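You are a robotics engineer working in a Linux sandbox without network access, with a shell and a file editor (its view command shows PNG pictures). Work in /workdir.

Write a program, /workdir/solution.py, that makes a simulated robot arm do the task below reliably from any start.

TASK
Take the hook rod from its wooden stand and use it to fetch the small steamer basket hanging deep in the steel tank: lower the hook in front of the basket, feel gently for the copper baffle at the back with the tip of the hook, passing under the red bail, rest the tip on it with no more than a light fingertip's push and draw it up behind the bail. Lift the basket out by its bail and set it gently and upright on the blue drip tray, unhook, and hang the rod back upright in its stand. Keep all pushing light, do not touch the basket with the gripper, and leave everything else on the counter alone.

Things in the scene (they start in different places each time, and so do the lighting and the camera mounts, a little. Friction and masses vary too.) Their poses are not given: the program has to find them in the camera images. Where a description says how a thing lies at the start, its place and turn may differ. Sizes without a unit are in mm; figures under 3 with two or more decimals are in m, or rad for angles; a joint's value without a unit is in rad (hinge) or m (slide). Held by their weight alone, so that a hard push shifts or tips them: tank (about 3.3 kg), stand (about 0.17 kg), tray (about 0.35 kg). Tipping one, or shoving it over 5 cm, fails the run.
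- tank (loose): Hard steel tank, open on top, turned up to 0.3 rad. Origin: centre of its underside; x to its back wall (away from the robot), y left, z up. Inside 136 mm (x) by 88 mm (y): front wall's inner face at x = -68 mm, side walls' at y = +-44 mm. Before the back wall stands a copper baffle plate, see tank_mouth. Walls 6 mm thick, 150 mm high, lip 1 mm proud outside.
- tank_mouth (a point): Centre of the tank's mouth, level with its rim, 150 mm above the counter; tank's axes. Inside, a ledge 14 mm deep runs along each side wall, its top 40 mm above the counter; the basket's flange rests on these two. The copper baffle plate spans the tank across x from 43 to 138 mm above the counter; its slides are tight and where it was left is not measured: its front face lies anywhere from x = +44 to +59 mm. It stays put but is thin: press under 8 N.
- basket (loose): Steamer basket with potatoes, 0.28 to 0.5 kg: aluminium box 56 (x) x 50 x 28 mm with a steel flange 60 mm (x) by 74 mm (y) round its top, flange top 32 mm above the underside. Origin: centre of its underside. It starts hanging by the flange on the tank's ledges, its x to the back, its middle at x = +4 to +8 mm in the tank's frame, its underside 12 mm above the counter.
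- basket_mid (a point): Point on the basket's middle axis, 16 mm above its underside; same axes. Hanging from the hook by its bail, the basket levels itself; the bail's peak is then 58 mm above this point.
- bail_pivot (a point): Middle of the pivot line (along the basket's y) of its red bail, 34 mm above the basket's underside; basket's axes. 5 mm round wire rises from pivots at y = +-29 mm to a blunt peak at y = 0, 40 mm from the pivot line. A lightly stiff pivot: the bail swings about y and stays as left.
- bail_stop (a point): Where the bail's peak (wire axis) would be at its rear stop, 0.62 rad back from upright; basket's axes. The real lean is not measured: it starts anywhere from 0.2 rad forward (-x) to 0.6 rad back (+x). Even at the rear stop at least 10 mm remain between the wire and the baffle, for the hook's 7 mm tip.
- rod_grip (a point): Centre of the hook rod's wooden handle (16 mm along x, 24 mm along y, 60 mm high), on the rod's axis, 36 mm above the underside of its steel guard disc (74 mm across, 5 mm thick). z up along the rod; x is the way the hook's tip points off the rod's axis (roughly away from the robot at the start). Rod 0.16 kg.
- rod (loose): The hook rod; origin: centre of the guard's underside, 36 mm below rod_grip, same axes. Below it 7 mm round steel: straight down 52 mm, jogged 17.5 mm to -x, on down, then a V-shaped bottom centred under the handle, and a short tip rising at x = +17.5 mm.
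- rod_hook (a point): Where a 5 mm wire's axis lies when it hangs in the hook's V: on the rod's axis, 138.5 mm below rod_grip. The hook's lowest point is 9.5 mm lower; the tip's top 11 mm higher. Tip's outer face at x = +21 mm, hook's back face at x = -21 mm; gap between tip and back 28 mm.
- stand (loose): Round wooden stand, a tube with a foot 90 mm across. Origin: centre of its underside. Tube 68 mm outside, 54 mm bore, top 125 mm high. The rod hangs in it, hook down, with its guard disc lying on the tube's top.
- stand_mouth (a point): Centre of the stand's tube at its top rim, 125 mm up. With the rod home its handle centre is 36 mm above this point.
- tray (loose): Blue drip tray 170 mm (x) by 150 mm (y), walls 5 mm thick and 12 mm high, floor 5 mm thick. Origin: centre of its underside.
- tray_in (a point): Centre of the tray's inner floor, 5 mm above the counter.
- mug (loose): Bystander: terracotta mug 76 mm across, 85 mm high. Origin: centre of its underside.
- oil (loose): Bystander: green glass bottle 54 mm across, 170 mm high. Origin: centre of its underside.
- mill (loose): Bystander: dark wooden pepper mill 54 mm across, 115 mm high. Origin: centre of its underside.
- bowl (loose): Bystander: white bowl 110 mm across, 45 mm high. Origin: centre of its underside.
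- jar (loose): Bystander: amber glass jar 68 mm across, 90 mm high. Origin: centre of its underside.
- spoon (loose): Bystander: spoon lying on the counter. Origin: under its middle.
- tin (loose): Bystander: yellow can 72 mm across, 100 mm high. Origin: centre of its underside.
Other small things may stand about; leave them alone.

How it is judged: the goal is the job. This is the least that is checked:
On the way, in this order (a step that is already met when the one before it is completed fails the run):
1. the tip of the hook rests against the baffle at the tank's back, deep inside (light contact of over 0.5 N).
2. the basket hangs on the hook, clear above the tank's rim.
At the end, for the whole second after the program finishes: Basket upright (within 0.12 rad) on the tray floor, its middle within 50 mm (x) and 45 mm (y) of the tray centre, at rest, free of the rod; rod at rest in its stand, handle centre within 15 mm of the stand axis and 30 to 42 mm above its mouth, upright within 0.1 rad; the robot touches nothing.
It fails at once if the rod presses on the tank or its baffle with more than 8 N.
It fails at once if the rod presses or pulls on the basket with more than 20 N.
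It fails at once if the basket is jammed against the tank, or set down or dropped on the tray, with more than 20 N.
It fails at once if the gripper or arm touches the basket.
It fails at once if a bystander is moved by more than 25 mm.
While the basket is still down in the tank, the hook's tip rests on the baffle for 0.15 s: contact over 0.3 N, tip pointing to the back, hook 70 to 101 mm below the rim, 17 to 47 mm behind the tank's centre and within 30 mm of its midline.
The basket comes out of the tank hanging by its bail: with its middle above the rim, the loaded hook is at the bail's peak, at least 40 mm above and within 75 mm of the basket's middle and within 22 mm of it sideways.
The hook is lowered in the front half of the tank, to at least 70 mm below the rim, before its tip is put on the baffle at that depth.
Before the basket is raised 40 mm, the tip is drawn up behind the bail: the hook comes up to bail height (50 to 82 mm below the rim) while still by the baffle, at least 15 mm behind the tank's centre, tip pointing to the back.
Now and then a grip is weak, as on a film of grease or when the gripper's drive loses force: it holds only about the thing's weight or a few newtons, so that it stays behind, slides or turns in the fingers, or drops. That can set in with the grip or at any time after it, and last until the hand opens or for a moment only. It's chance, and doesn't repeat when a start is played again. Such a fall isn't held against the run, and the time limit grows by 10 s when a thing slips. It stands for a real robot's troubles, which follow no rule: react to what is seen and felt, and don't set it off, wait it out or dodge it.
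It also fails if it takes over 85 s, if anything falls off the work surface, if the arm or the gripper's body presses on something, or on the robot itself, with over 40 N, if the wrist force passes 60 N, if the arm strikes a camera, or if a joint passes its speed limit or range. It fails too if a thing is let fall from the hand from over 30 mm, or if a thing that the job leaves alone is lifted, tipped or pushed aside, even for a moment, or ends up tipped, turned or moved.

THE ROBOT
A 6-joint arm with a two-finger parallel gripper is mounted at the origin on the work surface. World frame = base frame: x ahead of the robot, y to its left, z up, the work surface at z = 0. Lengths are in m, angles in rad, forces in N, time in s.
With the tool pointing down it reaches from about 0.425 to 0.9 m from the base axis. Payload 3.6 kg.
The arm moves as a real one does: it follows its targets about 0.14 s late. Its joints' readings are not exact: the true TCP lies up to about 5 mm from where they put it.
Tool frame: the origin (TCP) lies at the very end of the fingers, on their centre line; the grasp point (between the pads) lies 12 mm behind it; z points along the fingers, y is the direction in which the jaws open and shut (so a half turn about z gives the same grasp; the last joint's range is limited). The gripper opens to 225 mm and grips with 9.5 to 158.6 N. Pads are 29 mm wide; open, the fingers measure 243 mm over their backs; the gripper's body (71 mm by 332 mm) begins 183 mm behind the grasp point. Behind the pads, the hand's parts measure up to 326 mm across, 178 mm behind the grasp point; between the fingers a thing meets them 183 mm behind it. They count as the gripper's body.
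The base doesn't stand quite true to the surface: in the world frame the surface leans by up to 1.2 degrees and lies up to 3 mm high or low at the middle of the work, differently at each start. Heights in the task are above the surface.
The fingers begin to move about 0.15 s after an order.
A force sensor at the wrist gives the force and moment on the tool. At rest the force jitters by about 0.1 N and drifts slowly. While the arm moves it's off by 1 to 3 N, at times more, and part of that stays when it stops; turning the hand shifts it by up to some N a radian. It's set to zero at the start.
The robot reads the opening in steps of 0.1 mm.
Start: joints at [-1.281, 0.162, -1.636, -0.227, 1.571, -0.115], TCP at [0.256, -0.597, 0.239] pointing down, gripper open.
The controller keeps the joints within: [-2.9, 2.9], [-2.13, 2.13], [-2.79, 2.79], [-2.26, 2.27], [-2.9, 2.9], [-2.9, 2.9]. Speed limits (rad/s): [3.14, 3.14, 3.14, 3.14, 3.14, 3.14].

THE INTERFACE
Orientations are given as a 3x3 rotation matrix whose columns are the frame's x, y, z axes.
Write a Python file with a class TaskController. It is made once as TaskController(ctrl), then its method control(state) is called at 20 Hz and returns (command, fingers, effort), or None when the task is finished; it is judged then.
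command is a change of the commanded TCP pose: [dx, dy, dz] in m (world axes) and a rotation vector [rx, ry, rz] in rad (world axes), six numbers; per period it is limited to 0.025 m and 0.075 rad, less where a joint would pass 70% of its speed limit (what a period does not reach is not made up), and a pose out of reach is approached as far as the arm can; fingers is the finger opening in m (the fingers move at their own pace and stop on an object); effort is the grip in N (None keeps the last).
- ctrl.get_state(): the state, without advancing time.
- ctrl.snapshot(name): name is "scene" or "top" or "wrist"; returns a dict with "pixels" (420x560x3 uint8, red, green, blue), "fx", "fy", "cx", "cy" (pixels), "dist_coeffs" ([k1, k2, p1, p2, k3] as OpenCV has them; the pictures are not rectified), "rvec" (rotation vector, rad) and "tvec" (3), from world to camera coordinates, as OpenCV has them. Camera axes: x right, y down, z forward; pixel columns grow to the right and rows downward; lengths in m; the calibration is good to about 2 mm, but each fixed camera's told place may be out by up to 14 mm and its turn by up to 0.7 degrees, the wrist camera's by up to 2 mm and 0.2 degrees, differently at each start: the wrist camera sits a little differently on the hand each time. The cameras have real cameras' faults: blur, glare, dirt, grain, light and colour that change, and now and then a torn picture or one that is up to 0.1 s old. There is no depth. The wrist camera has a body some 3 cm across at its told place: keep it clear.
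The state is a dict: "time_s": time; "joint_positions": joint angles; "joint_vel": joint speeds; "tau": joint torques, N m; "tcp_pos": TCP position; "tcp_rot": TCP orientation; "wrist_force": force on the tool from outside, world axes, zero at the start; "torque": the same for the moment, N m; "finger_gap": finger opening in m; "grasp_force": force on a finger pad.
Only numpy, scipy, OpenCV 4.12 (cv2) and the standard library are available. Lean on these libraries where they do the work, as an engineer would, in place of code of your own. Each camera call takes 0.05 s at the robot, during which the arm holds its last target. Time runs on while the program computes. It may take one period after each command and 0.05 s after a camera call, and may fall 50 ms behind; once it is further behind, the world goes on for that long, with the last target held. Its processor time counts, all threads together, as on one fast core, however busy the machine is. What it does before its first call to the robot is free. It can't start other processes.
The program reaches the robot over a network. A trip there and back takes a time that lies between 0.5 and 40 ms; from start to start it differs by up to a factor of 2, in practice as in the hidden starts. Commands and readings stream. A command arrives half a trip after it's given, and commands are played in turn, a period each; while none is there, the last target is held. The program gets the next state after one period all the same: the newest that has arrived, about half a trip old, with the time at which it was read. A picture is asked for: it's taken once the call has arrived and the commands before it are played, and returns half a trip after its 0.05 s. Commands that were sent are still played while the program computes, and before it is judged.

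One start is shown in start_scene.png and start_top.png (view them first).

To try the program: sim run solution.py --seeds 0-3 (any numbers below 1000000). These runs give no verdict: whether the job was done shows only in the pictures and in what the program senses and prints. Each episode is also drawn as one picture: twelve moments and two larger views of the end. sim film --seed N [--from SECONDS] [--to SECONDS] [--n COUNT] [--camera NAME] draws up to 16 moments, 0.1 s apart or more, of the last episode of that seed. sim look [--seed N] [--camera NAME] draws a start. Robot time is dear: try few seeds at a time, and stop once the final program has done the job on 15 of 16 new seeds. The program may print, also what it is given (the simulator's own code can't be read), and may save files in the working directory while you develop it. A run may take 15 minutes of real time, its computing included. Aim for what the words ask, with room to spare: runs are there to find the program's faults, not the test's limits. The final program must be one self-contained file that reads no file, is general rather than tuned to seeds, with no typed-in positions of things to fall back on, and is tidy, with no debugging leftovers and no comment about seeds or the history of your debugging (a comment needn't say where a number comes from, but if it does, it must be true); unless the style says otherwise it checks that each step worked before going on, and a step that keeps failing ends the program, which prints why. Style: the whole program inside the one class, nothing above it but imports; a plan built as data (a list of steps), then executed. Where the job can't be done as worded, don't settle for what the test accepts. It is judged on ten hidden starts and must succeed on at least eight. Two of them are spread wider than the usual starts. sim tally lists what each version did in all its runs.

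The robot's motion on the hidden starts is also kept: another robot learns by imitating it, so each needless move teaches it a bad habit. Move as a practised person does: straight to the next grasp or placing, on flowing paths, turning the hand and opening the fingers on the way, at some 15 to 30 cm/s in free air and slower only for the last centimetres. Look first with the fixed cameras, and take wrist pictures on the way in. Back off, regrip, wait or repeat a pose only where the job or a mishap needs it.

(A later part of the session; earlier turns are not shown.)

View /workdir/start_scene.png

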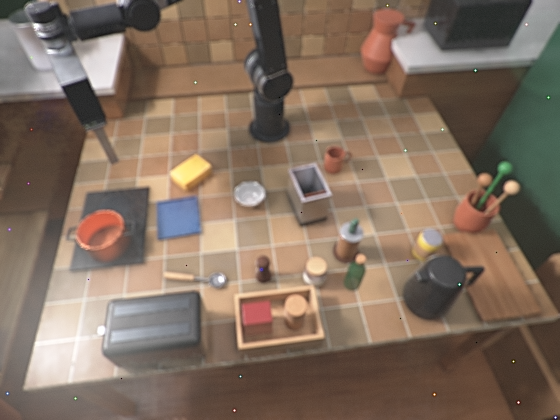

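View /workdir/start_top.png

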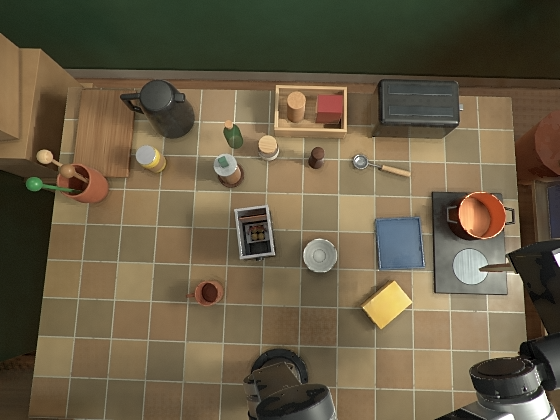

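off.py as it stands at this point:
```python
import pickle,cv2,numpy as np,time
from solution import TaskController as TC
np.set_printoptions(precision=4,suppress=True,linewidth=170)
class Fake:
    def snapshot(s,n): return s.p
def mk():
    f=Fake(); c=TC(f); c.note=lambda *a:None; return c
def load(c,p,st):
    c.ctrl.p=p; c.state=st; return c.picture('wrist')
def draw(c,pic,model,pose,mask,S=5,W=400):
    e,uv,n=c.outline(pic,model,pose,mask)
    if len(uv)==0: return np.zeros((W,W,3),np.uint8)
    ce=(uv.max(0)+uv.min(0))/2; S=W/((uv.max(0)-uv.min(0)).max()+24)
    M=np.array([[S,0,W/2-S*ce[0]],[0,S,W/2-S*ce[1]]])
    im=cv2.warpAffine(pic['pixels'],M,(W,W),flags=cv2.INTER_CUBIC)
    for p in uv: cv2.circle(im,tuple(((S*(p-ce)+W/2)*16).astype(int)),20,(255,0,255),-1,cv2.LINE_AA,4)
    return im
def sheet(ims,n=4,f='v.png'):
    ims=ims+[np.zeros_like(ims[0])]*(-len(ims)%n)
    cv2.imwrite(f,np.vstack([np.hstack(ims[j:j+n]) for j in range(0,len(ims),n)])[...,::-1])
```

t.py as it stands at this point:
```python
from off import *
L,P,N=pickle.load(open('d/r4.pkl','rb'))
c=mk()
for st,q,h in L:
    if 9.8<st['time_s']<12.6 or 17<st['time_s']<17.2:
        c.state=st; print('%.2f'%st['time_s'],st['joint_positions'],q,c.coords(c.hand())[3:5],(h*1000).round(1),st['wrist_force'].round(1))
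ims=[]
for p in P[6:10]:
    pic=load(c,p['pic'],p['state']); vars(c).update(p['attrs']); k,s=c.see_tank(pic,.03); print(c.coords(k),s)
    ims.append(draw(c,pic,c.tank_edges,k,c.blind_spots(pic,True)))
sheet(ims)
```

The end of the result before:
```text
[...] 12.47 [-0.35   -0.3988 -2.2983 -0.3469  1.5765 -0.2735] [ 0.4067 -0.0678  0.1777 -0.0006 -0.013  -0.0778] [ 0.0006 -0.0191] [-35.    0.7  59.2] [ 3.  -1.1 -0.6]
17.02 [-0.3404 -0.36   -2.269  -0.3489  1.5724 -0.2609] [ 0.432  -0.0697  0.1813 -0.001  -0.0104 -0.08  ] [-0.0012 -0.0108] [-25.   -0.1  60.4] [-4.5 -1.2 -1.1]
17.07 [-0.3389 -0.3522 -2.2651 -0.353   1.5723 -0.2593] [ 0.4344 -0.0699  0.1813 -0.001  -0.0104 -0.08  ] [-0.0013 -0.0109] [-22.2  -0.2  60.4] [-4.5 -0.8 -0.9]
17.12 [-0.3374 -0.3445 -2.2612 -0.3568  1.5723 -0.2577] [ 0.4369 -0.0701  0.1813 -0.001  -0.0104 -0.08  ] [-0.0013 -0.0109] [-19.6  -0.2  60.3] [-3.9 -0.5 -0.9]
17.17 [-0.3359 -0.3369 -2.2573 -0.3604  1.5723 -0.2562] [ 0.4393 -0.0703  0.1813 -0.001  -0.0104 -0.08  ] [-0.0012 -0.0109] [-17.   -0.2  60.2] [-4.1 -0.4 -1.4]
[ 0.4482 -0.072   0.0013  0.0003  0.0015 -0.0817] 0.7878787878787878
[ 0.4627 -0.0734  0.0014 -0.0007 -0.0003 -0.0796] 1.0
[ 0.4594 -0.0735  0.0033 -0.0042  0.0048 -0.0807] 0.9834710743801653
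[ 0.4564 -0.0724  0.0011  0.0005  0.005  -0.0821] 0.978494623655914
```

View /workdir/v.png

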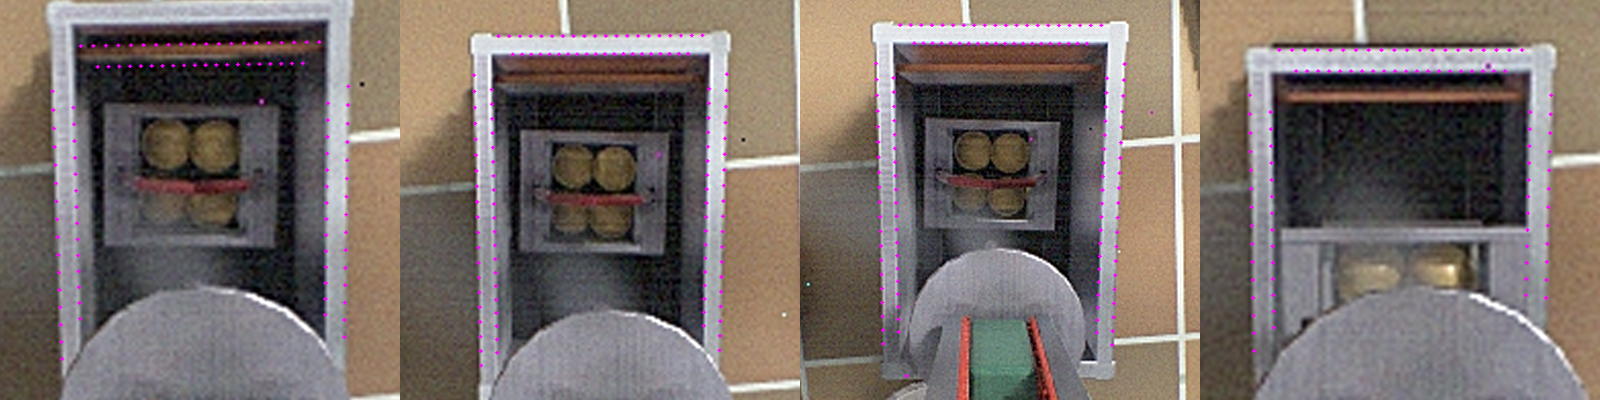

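```bash
cd /workdir; cat > t.py <<'E'
from off import *
c=mk()
def disc(r,zf=.002):
    def m(eye):
        d=c.circle(r,.005,96); f=np.einsum("ij,ij->i", eye[:2]-d[:,:2],d[:,:2])>0; d[f,2]=zf
        back=(d[:,0]<-.01)&(abs(d[:,1])<.016)
        return d[~back]
    return m
ims=[]
for k in (1,3,2,6,5,7):
    L,P,N=pickle.load(open(f'd/r{k}.pkl','rb'))
    rim=[a for t,a in N if a[0]=='RIM'][0][1][2]; g=P[8]['attrs']['grip'][2,3]*1000-(rim-47.3)
    c.state=P[5]['state']; gz=c.hand()[2,3]*1000
    print(k,'true G %.1f'%g,'rod z %.1f'%(gz+g),end=' | ')
    for zf in (0,.005):
      for i in range(2,9):
        p=P[i]; pic=load(c,p['pic'],p['state']); vars(c).update(P[max(i,4)]['attrs']); mask=c.blind_spots(pic,False)
        hand=c.hand(); hand[:3,3]=pic['eye']-hand[:3,:3]@(0.0966,0.0082,0.2938)
        p0=c.rod if i<5 else hand@c.grip
        r,s=c.fit(pic,disc(.037,zf),p0,mask,(.02,.02,.05,.002,.002,.01))
        print('%5.1f'%(r[2,3]*1000-gz-g if i<5 else (np.linalg.inv(hand)@r)[2,3]*1000-g),end=' ')
        if zf==0 and i in(3,7): ims.append(draw(c,pic,disc(.037,zf),r,mask))
      print('|',end=' ')
    print()
sheet(ims)
E
python3 t.py
```

View /workdir/v.png

```text
1 true G -18.2 rod z 120.2 |  -2.4  -4.6  -2.5  -4.1  -3.7  -4.8  -1.2 |  -0.5  -3.7   0.5  -5.3  -5.0  -5.0  -1.5 | 
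3 true G -20.8 rod z 117.9 |  -2.1  -3.4  -5.8   0.7  10.9   3.8   1.4 |  -1.5  -2.2  -3.4  -0.2   8.7   3.3   0.9 | 
2 true G -16.7 rod z 121.0 |  -5.9  -6.7  -6.1   0.4  -0.6  -0.5   0.7 |  -4.2  -4.5  -2.2  -0.9  -1.7  -1.0  -1.2 | 
6 true G -12.8 rod z 126.4 |  -6.2  -6.7  -3.8   3.0  -1.4  -1.7   1.0 |  -3.9  -5.0  -2.5   0.8  -2.1  -1.3   0.2 | 
5 true G -20.5 rod z 118.1 |  -3.8  -4.1  -2.1   2.2   3.3   2.5   0.2 |  -2.0  -2.1   1.6   1.7   1.9   2.3  -0.6 | 
7 true G -15.1 rod z 123.4 |  -3.4  -3.2  -3.9  -0.5   2.0   1.3   2.4 |  -1.9  -1.5  -1.5  -1.1   1.8   1.1   0.1 |
```

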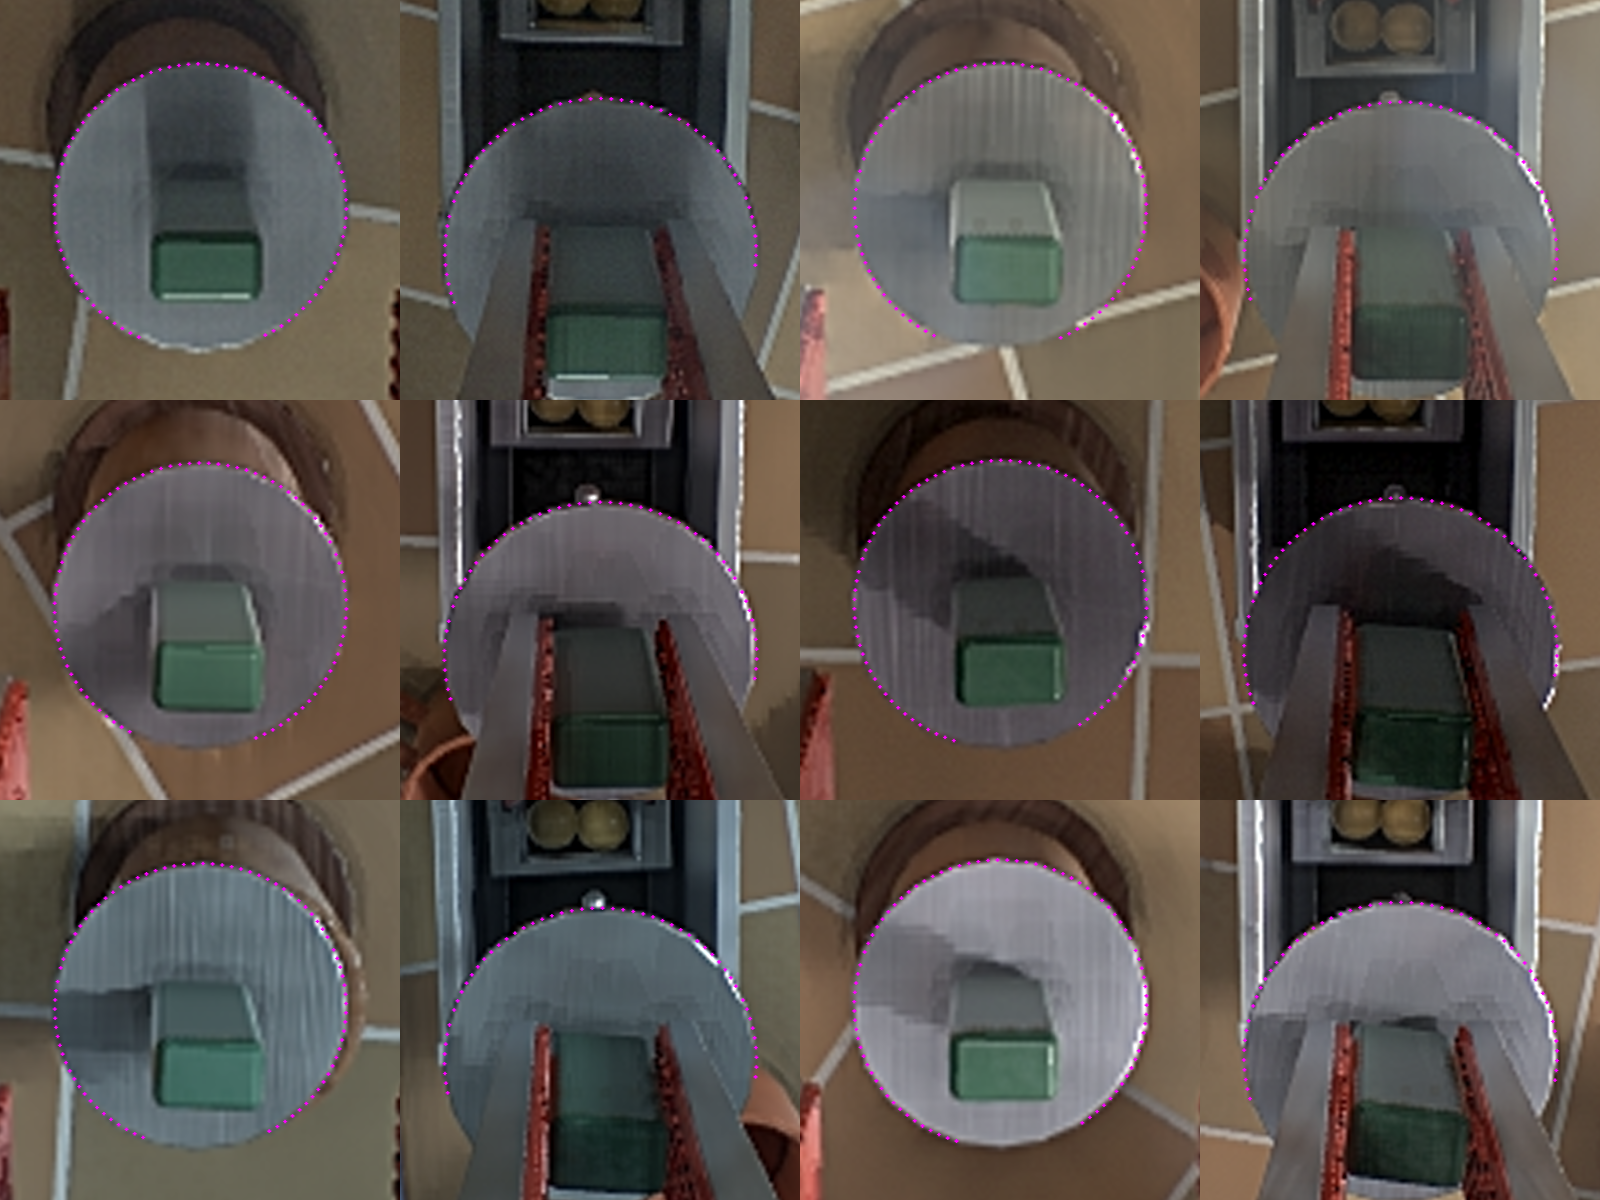

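```bash
cd /workdir; cat > t.py <<'E'
from off import *
c=mk()
def disc(r,zf=.002,pol=0):
    def m(eye):
        d=c.circle(r,.005,96,pol); f=np.einsum("ij,ij->i", eye[:2]-d[:,:2],d[:,:2])>0; d[f,2]=zf
        back=(d[:,0]<-.01)&(abs(d[:,1])<.016)&(eye[2]<.36)
        return d[~back]
    return m
for mode in ('lin','chroma','logchroma'):
  print(mode)
  for k in (1,3,2,6,5,7):
    L,P,N=pickle.load(open(f'd/r{k}.pkl','rb'))
    rim=[a for t,a in N if a[0]=='RIM'][0][1][2]; g=P[8]['attrs']['grip'][2,3]*1000-(rim-47.3)
    c.state=P[5]['state']; gz=c.hand()[2,3]*1000
    print(k,end=' | '); rays=[]
    for i in range(2,9):
        p=P[i]; pic=load(c,p['pic'],p['state']); vars(c).update(P[max(i,4)]['attrs']); mask=c.blind_spots(pic,False)
        if mode=='chroma': pic['lin']=np.dstack([pic['lin'][...,2]-pic['lin'][...,0]]*3)*2
        if mode=='logchroma': pic['lin']=np.dstack([pic['log'][...,2]-pic['log'][...,0]]*3)*200
        hand=c.hand(); hand[:3,3]=pic['eye']-hand[:3,:3]@(0.0966,0.0082,0.2938)
        p0=c.rod if i<5 else hand@c.grip
        r,s=c.fit(pic,disc(.037,.003,int(mode!='lin')),p0,mask,(.02,.02,.05,.002,.002,.01))
        print('%5.1f'%(r[2,3]*1000-gz-g if i<5 else (np.linalg.inv(hand)@r)[2,3]*1000-g),end=' ')
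        rays.append((pic['eye'],c.place(r,(0,0,.004))-pic['eye']))
    def tri(a,b):
        t=np.linalg.lstsq(np.c_[a[1],-b[1]],b[0]-a[0],rcond=None)[0]; return (a[0]+t[0]*a[1])[2]*1000-4-gz-g
    print('| tri %.1f %.1f'%(tri(rays[0],rays[2]),tri(rays[1],rays[2])))
print('flange')
for k in (1,3,2,6,5,7):
    L,P,N=pickle.load(open(f'd/r{k}.pkl','rb'))
    rim=[a for t,a in N if a[0]=='RIM'][0][1][2]; g=P[8]['attrs']['grip'][2,3]*1000-(rim-47.3)
    c.state=P[5]['state']; rod=c.hand()[:3,3]+(0,0,g/1000); tk=P[9]['attrs']['tank']
    print(k,'roll truth %.4f'%((rod[2]-.125-tk[2,3])/(rod[1]-tk[1,3])))
    for i in (7,8):
        p=P[i]; pic=load(c,p['pic'],p['state']); vars(c).update(p['attrs']); mask=c.blind_spots(pic,True)
        m=lambda e:np.vstack([c.tank_edges(e),c.rectangle(.03,.037,.044,10,1,.006)])
        r,s=c.fit(pic,m,c.level(tk),mask,(.02,.02,.02,.012,.012,.3)); print('   ',c.coords(r),c.place(r,(0,0,.15)),round(s,2))
E
python3 t.py
```

```text
lin
1 |  -0.3  -2.4  -0.7  -4.8  -4.8  -5.2  -1.2 | tri 4.2 0.4
3 |  -3.1  -3.4  -4.5   0.2   9.6   3.1   1.4 | tri 12.1 -0.7
2 |  -4.9  -5.1  -3.7  -0.7  -1.1  -1.0  -0.7 | tri 8.4 2.5
6 |  -5.5  -6.4  -3.0   1.6  -1.4  -1.7   0.5 | tri 3.2 2.8
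5 |  -3.2  -3.5   0.3   1.8   2.4   2.5  -0.3 | tri 1.9 1.0
7 |  -2.9  -2.8  -2.4  -0.8   1.9   1.2   0.8 | tri 5.9 -0.1
chroma
1 |  -0.3  -0.8   0.2  -0.3  -0.3   0.3 -10.0 | tri 3.7 -1.1
3 |  -2.4  -2.7  -1.4  -1.8   7.9   4.8 -15.8 | tri 10.0 -0.4
2 |  -3.5  -4.6  -2.6  -1.3  -0.6  -3.0 -11.1 | tri 5.7 -1.0
6 |  -1.6  -1.7  -0.8   0.7   0.6   0.1  -8.0 | tri 2.9 1.2
5 |  -0.7  -1.3  -0.2   0.8   0.0   0.3  -4.2 | tri 0.1 -2.0
7 |  -2.3  -2.5  -2.9  -1.8  -0.1  -1.0  -6.4 | tri 5.1 -1.3
logchroma
1 |   2.9   2.2   1.6   0.6   0.4   1.0 -14.2 | tri 5.1 -0.1
3 |  -2.1  -2.8  -3.2  -0.4   7.2  -0.7  23.5 | tri 10.7 0.0
2 |  -0.3  -2.8  -3.9  -0.9   1.6   0.7  -7.5 | tri 4.9 -3.4
6 |   0.2  -0.3  -0.9  -0.2  -0.4  -0.4  -6.9 | tri 3.2 2.3
5 |   2.9   1.9   1.0   1.4  -1.5  10.4 -11.4 | tri -0.4 -2.6
7 |   3.3   3.1   0.0   0.3   1.3   0.1  -7.1 | tri 5.2 -0.7
flange
1 roll truth 0.0026
    [ 0.6376 -0.0629 -0.0052 -0.0069  0.0033  0.2689] [ 0.6379 -0.0618  0.1448] 0.98
    [ 0.6386 -0.0623 -0.0041 -0.0064 -0.0016  0.2668] [ 0.6381 -0.0614  0.1459] 0.96
3 roll truth 0.0182
    [ 0.4965  0.0433 -0.0004  0.0068 -0.0084 -0.2473] [0.495  0.0427 0.1496] 0.9
    [ 0.4977  0.044  -0.0002  0.0088 -0.0127 -0.2505] [0.4956 0.0432 0.1498] 0.91
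2 roll truth 0.0052
    [ 0.5543  0.0863 -0.0007  0.0125 -0.0257  0.0432] [0.5505 0.0842 0.1492] 0.93
    [ 0.5547  0.0861 -0.0013  0.0118 -0.027   0.0439] [0.5508 0.0842 0.1486] 0.98
6 roll truth 0.0125
    [ 0.6269  0.0989 -0.0005  0.0279 -0.018  -0.1358] [0.6236 0.0951 0.1494] 0.96
    [ 0.6269  0.099  -0.001   0.0289 -0.018  -0.1329] [0.6237 0.0951 0.1489] 0.93
5 roll truth 0.0195
    [ 0.5363  0.1534  0.0036  0.0131 -0.0086 -0.1649] [0.5347 0.1517 0.1536] 0.93
    [ 0.5371  0.154   0.0032  0.0175 -0.0092 -0.165 ] [0.5353 0.1517 0.1532] 0.95
7 roll truth -0.0066
    [0.5202 0.0447 0.0022 0.0077 0.0114 0.1663] [0.522  0.0438 0.1522] 0.87
    [0.5204 0.0451 0.0008 0.0078 0.011  0.1667] [0.5223 0.0442 0.1508] 0.9
```

```bash
cd /workdir; cat > t.py <<'E'
from off import *
c=mk()
np.set_printoptions(precision=1,linewidth=200)
for k in (1,3,2,6,5,7):
    L,P,N=pickle.load(open(f'd/r{k}.pkl','rb'))
    t0=[t for t,a in N if a[0]=='touch'][0]; tk=P[9]['attrs']['tank']
    S=[l for l in L if t0-.2<l[0]['time_s']<t0+1.9]
    z=S[0][0]['torque']
    print(k,np.array([(s['torque']-z)@tk[:3,1]/.48 for s,q,h in S]))
    if k in(2,5):
      for s,q,h in S[10:34]: print('   ',(s['joint_positions']-S[10][0]['joint_positions'])*1e3,(q-S[10][1])[:3]*1e3,h*1e3,s['tau'][1:4])
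# planar kinematics
Q=np.array([s['joint_positions'] for s,q,h in L]); Pz=np.array([s['tcp_pos'] for s,q,h in L])
np.set_printoptions(precision=4)
u=Pz[:,0]*np.cos(Q[:,0])+Pz[:,1]*np.sin(Q[:,0]); v=-Pz[:,0]*np.sin(Q[:,0])+Pz[:,1]*np.cos(Q[:,0])
a=Q[:,1];b=a-Q[:,2];d=b+Q[:,3]
A=np.c_[np.sin(a),np.cos(a),np.sin(b),np.cos(b),d-np.pi/2,np.ones(len(a))]
print(v.mean(),v.std(),d.mean(),d.std())
for y in (u,Pz[:,2]): w=np.linalg.lstsq(A,y,rcond=None)[0]; print(w,(A@w-y).std())
E
python3 t.py
```

```text
1 [ 0.   0.   0.1  0.6  0.9  1.3  1.7  1.8  2.   2.   2.1  2.1  2.1  2.1  2.2  2.3  1.9  1.7  1.5  1.2  0.9  0.6  0.2  0.5  0.8  1.   1.2  1.3  1.3  1.3  1.4  1.6  1.6  1.4  1.7  2.8  2.2 -0.5 -0.7
 -0.6 -0.6]
3 [ 0.   0.   0.4  1.1  1.8  2.4  2.6  2.8  2.9  3.   3.1  3.   3.2  3.1  3.2  3.7  5.1  7.3  7.2  5.5  5.1  4.7  4.1  3.5  3.3  3.1  2.9  2.8  2.7  2.5  2.5  2.4  1.8  1.1  0.7  0.6  0.6  0.  -0.3
 -0.3 -0.3]
2 [ 0.  -0.  -0.   0.6  1.6  2.4  3.1  3.4  3.4  3.6  3.7  3.6  3.7  3.8  3.7  4.4  5.2  4.5  3.7  2.8  1.8  0.9  1.1  1.3  1.3  1.4  1.5  1.6  1.7  1.8  1.6  1.9  1.5  0.6  0.4  0.6  0.9  0.1 -0.3
 -0.4 -0.6]
    [0. 0. 0. 0. 0. 0.] [0. 0. 0.] [22.8 -0.5 59.9] [-16.7  59.1 -12.8]
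    [ 0.   0.1  0.1  0.  -0.   0. ] [-0.   0.   0.1] [22.8 -0.5 59.9] [-16.8  59.2 -12.6]
    [0.  0.  0.1 0.  0.  0. ] [-0.   0.   0.6] [22.8 -0.4 60. ] [-16.8  59.3 -12.4]
    [0.  0.  0.1 0.  0.  0. ] [-0.   0.   1.7] [22.9 -0.4 60. ] [-17.   59.5 -12.1]
    [-0.   0.   0.2  0.   0.   0. ] [-0.  0.  3.] [22.9 -0.5 60. ] [-18.3  60.  -11.4]
    [0.  0.  0.5 0.  0.  0. ] [-0.   0.   4.2] [23.1 -0.5 60.2] [-22.6  60.8  -9.2]
    [0.  0.  1.4 0.4 0.  0. ] [-0.   0.   5.4] [23.5 -0.5 60.6] [-30.5  61.   -6.8]
    [-0.   0.   3.1  2.7  0.   0. ] [-0.1  0.   6.6] [23.5 -0.5 61. ] [-38.8  60.9  -7.3]
    [0.  0.  5.2 5.8 0.  0. ] [-0.1  0.   7.8] [23.3 -0.5 61.4] [-48.9  60.3  -6.8]
    [-0.   0.   7.7  9.4 -0.   0. ] [-0.1  0.   9. ] [23.1 -0.5 61.9] [-61.8  59.4  -6.4]
    [-0.   0.  10.5 13.3  0.   0. ] [-0.1  0.  10.2] [22.9 -0.5 62.5] [-76.1  58.5  -5.9]
    [ 0.  -0.7 13.1 17.3 -0.   0. ] [-0.1  0.  11.4] [22.8 -0.5 63.4] [-74.1  58.7  -5.7]
    [-0.  -2.4 15.7 21.4  0.   0. ] [-0.1  0.  12.6] [22.8 -0.5 64.8] [-72.6  58.1  -5.5]
    [ 0.  -4.5 18.2 25.6  0.  -0. ] [-0.1  0.  13.8] [22.8 -0.4 66.4] [-72.   58.2  -5.6]
    [-0.  -6.6 20.7 29.7  0.  -0. ] [-0.1  0.  15. ] [22.8 -0.5 68. ] [-71.7  58.3  -5.6]
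    [ 0.  -8.7 23.2 33.8 -0.   0. ] [-0.1  0.  16.3] [22.8 -0.5 69.6] [-71.5  58.4  -5.7]
    [ -0.  -10.6  25.7  37.8  -0.    0. ] [-0.1  0.  17.4] [22.7 -0.5 71.1] [-71.3  58.6  -5.7]
    [ -0.  -12.4  28.2  41.8  -0.    0. ] [-0.1  0.  17.9] [22.7 -0.5 72.6] [-71.3  58.7  -5.7]
    [  0.  -14.1  30.7  45.7   0.    0. ] [-0.1  0.  18. ] [22.8 -0.5 74. ] [-71.2  58.8  -5.8]
    [ -0.  -15.6  33.2  49.5   0.1   0. ] [-0.3  0.  18. ] [22.7 -0.4 75.3] [-71.1  58.9  -6. ]
    [  0.  -16.8  35.2  52.7   0.    0. ] [-1.2 -0.  18.3] [22.7 -0.4 76.3] [-70.8  58.6  -6.2]
    [ -0.  -17.7  36.7  54.9   0.   -0. ] [-2.9 -0.1 18.9] [22.7 -0.5 77.2] [-70.6  58.4  -6.2]
    [ -0.  -18.3  37.4  56.1   0.    0. ] [-4.7 -0.2 19.5] [22.6 -0.5 77.6] [-72.3  58.7  -6.2]
    [  0.  -19.2  37.4  57.    0.    0. ] [-6.6 -0.3 20.1] [22.5 -0.5 77.9] [-74.7  55.9  -6. ]
6 [ 0.   0.1  0.5  1.   1.4  1.8  2.   2.2  2.4  2.5  2.5  2.5  2.6  2.6  2.7  2.9  2.5  2.2  2.   1.7  1.3  0.9  0.8  1.2  1.4  1.6  1.8  1.9  2.   2.1  2.2  2.3  2.1  1.9  2.5  3.4  2.   0.2  0.2
 -0.2 -0.1]
5 [ 0.  -0.   0.4  1.2  1.9  2.7  3.3  3.5  3.7  3.2  2.8  2.8  2.8  2.6  2.5  2.2  1.9  1.5  1.   0.5  0.  -0.3 -0.2  0.2  0.5  0.7  0.9  1.1  1.2  1.2  1.4  1.7  1.6  1.   1.   1.7  2.5  0.1 -0.7
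 -0.6 -0.5]
    [0. 0. 0. 0. 0. 0.] [0. 0. 0.] [32.7 -0.4 60. ] [-16.4  58.7  -6.5]
    [-0.   0.   0.1  0.1 -0.  -0. ] [-0.   0.   0.1] [32.8 -0.4 60. ] [-16.5  58.7  -6.4]
    [-0.1 -0.   0.1  0.2 -0.  -0. ] [-0.   0.   0.6] [32.8 -0.4 60. ] [-16.5  58.6  -6.4]
    [-0.  -0.   0.2  0.3  0.1 -0. ] [-0.   0.   1.7] [32.7 -0.4 60. ] [-16.7  58.7  -6.4]
    [-0.2  0.   0.3  0.4  0.2  0. ] [-0.  0.  3.] [32.7 -0.3 60. ] [-17.8  58.9  -6.3]
    [-0.1 -0.   0.6  1.   0.2  0. ] [-0.   0.   4.2] [32.6 -0.3 60.1] [-21.9  59.2  -6.1]
    [-0.2 -0.   1.7  2.5  0.2  0. ] [-0.   0.   5.4] [32.6 -0.4 60.3] [-29.5  59.1  -5.9]
    [-0.2 -0.   3.4  4.9  0.2 -0. ] [-0.   0.   6.6] [32.5 -0.4 60.7] [-39.2  58.6  -5.7]
    [-0.2 -0.   5.6  8.1  0.2 -0. ] [-0.1  0.   7.8] [32.4 -0.5 61.1] [-50.3  58.2  -5.5]
    [-0.2  0.   8.  11.5  0.2  0. ] [-0.1  0.   9. ] [32.2 -0.5 61.6] [-62.8  57.7  -5.2]
    [-0.2  0.  10.5 15.1  0.2  0. ] [-0.1  0.  10.2] [32.1 -0.6 62.2] [-76.6  57.3  -5. ]
    [-0.2 -0.8 12.9 18.8  0.2 -0. ] [-0.1  0.  11.4] [31.9 -0.6 63. ] [-73.6  57.9  -5.1]
    [-0.2 -2.5 15.5 22.6  0.2 -0. ] [-0.1  0.  12.6] [32.  -0.6 64.5] [-72.4  57.5  -5. ]
    [-0.2 -4.4 18.  26.4  0.2  0. ] [-0.1  0.  13.8] [32.1 -0.6 66.1] [-71.7  57.6  -5.1]
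    [-0.3 -6.5 20.5 30.4  0.2 -0. ] [-0.1  0.  15. ] [32.2 -0.6 67.7] [-71.5  57.9  -5.2]
    [-0.2 -8.5 22.9 34.3  0.2 -0. ] [-0.1  0.  16.3] [32.2 -0.6 69.3] [-71.4  58.1  -5.3]
    [ -0.2 -10.4  25.4  38.1   0.2   0. ] [-0.1  0.  17.4] [32.3 -0.5 70.8] [-71.3  58.3  -5.4]
    [ -0.2 -12.1  27.9  41.9   0.2   0. ] [-0.1  0.  17.9] [32.3 -0.5 72.3] [-71.3  58.5  -5.5]
    [ -0.2 -13.7  30.5  45.7   0.3  -0. ] [-0.1  0.  18. ] [32.4 -0.5 73.8] [-71.2  58.6  -5.6]
    [ -0.2 -15.1  32.8  49.5   0.3   0. ] [-0.2  0.  18. ] [32.3 -0.5 75. ] [-71.7  59.2  -6. ]
    [ -0.2 -16.3  35.   52.5   0.2   0. ] [-1.1  0.2 18.2] [32.4 -0.5 76.2] [-70.7  58.4  -6. ]
    [ -0.2 -17.2  36.5  54.6   0.3  -0. ] [-2.8  0.5 18.6] [32.4 -0.5 77. ] [-70.7  58.4  -6.1]
    [ -0.2 -17.8  37.3  55.8   0.3   0. ] [-4.7  0.8 18.9] [32.5 -0.5 77.5] [-72.   58.5  -6.1]
    [ -0.2 -18.6  37.3  56.5   0.2  -0. ] [-6.6  1.1 19.3] [32.3 -0.6 77.8] [-74.5  55.7  -6.2]
7 [ 0.   0.   0.   0.8  1.6  2.3  2.8  3.   3.3  3.4  3.4  3.6  3.6  3.7  3.9  5.1  7.4  5.6  4.2  3.9  2.   0.6  0.3  0.1  0.3  0.2  0.2  0.2  0.1  0.2  0.1 -0.  -0.1  0.2  0.3  0.2  0.4 -0.3 -0.2
 -0.3 -0.3]
0.07603540002035601 0.0017769391316726985 1.5601925102442142 0.008492560452690008
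[ 0.4294 -0.0001  0.3445  0.     -0.3858  0.241 ] 8.574848958656524e-06
[ 0.      0.4295  0.0001  0.3445 -0.2443 -0.108 ] 1.4182367460108066e-05
```

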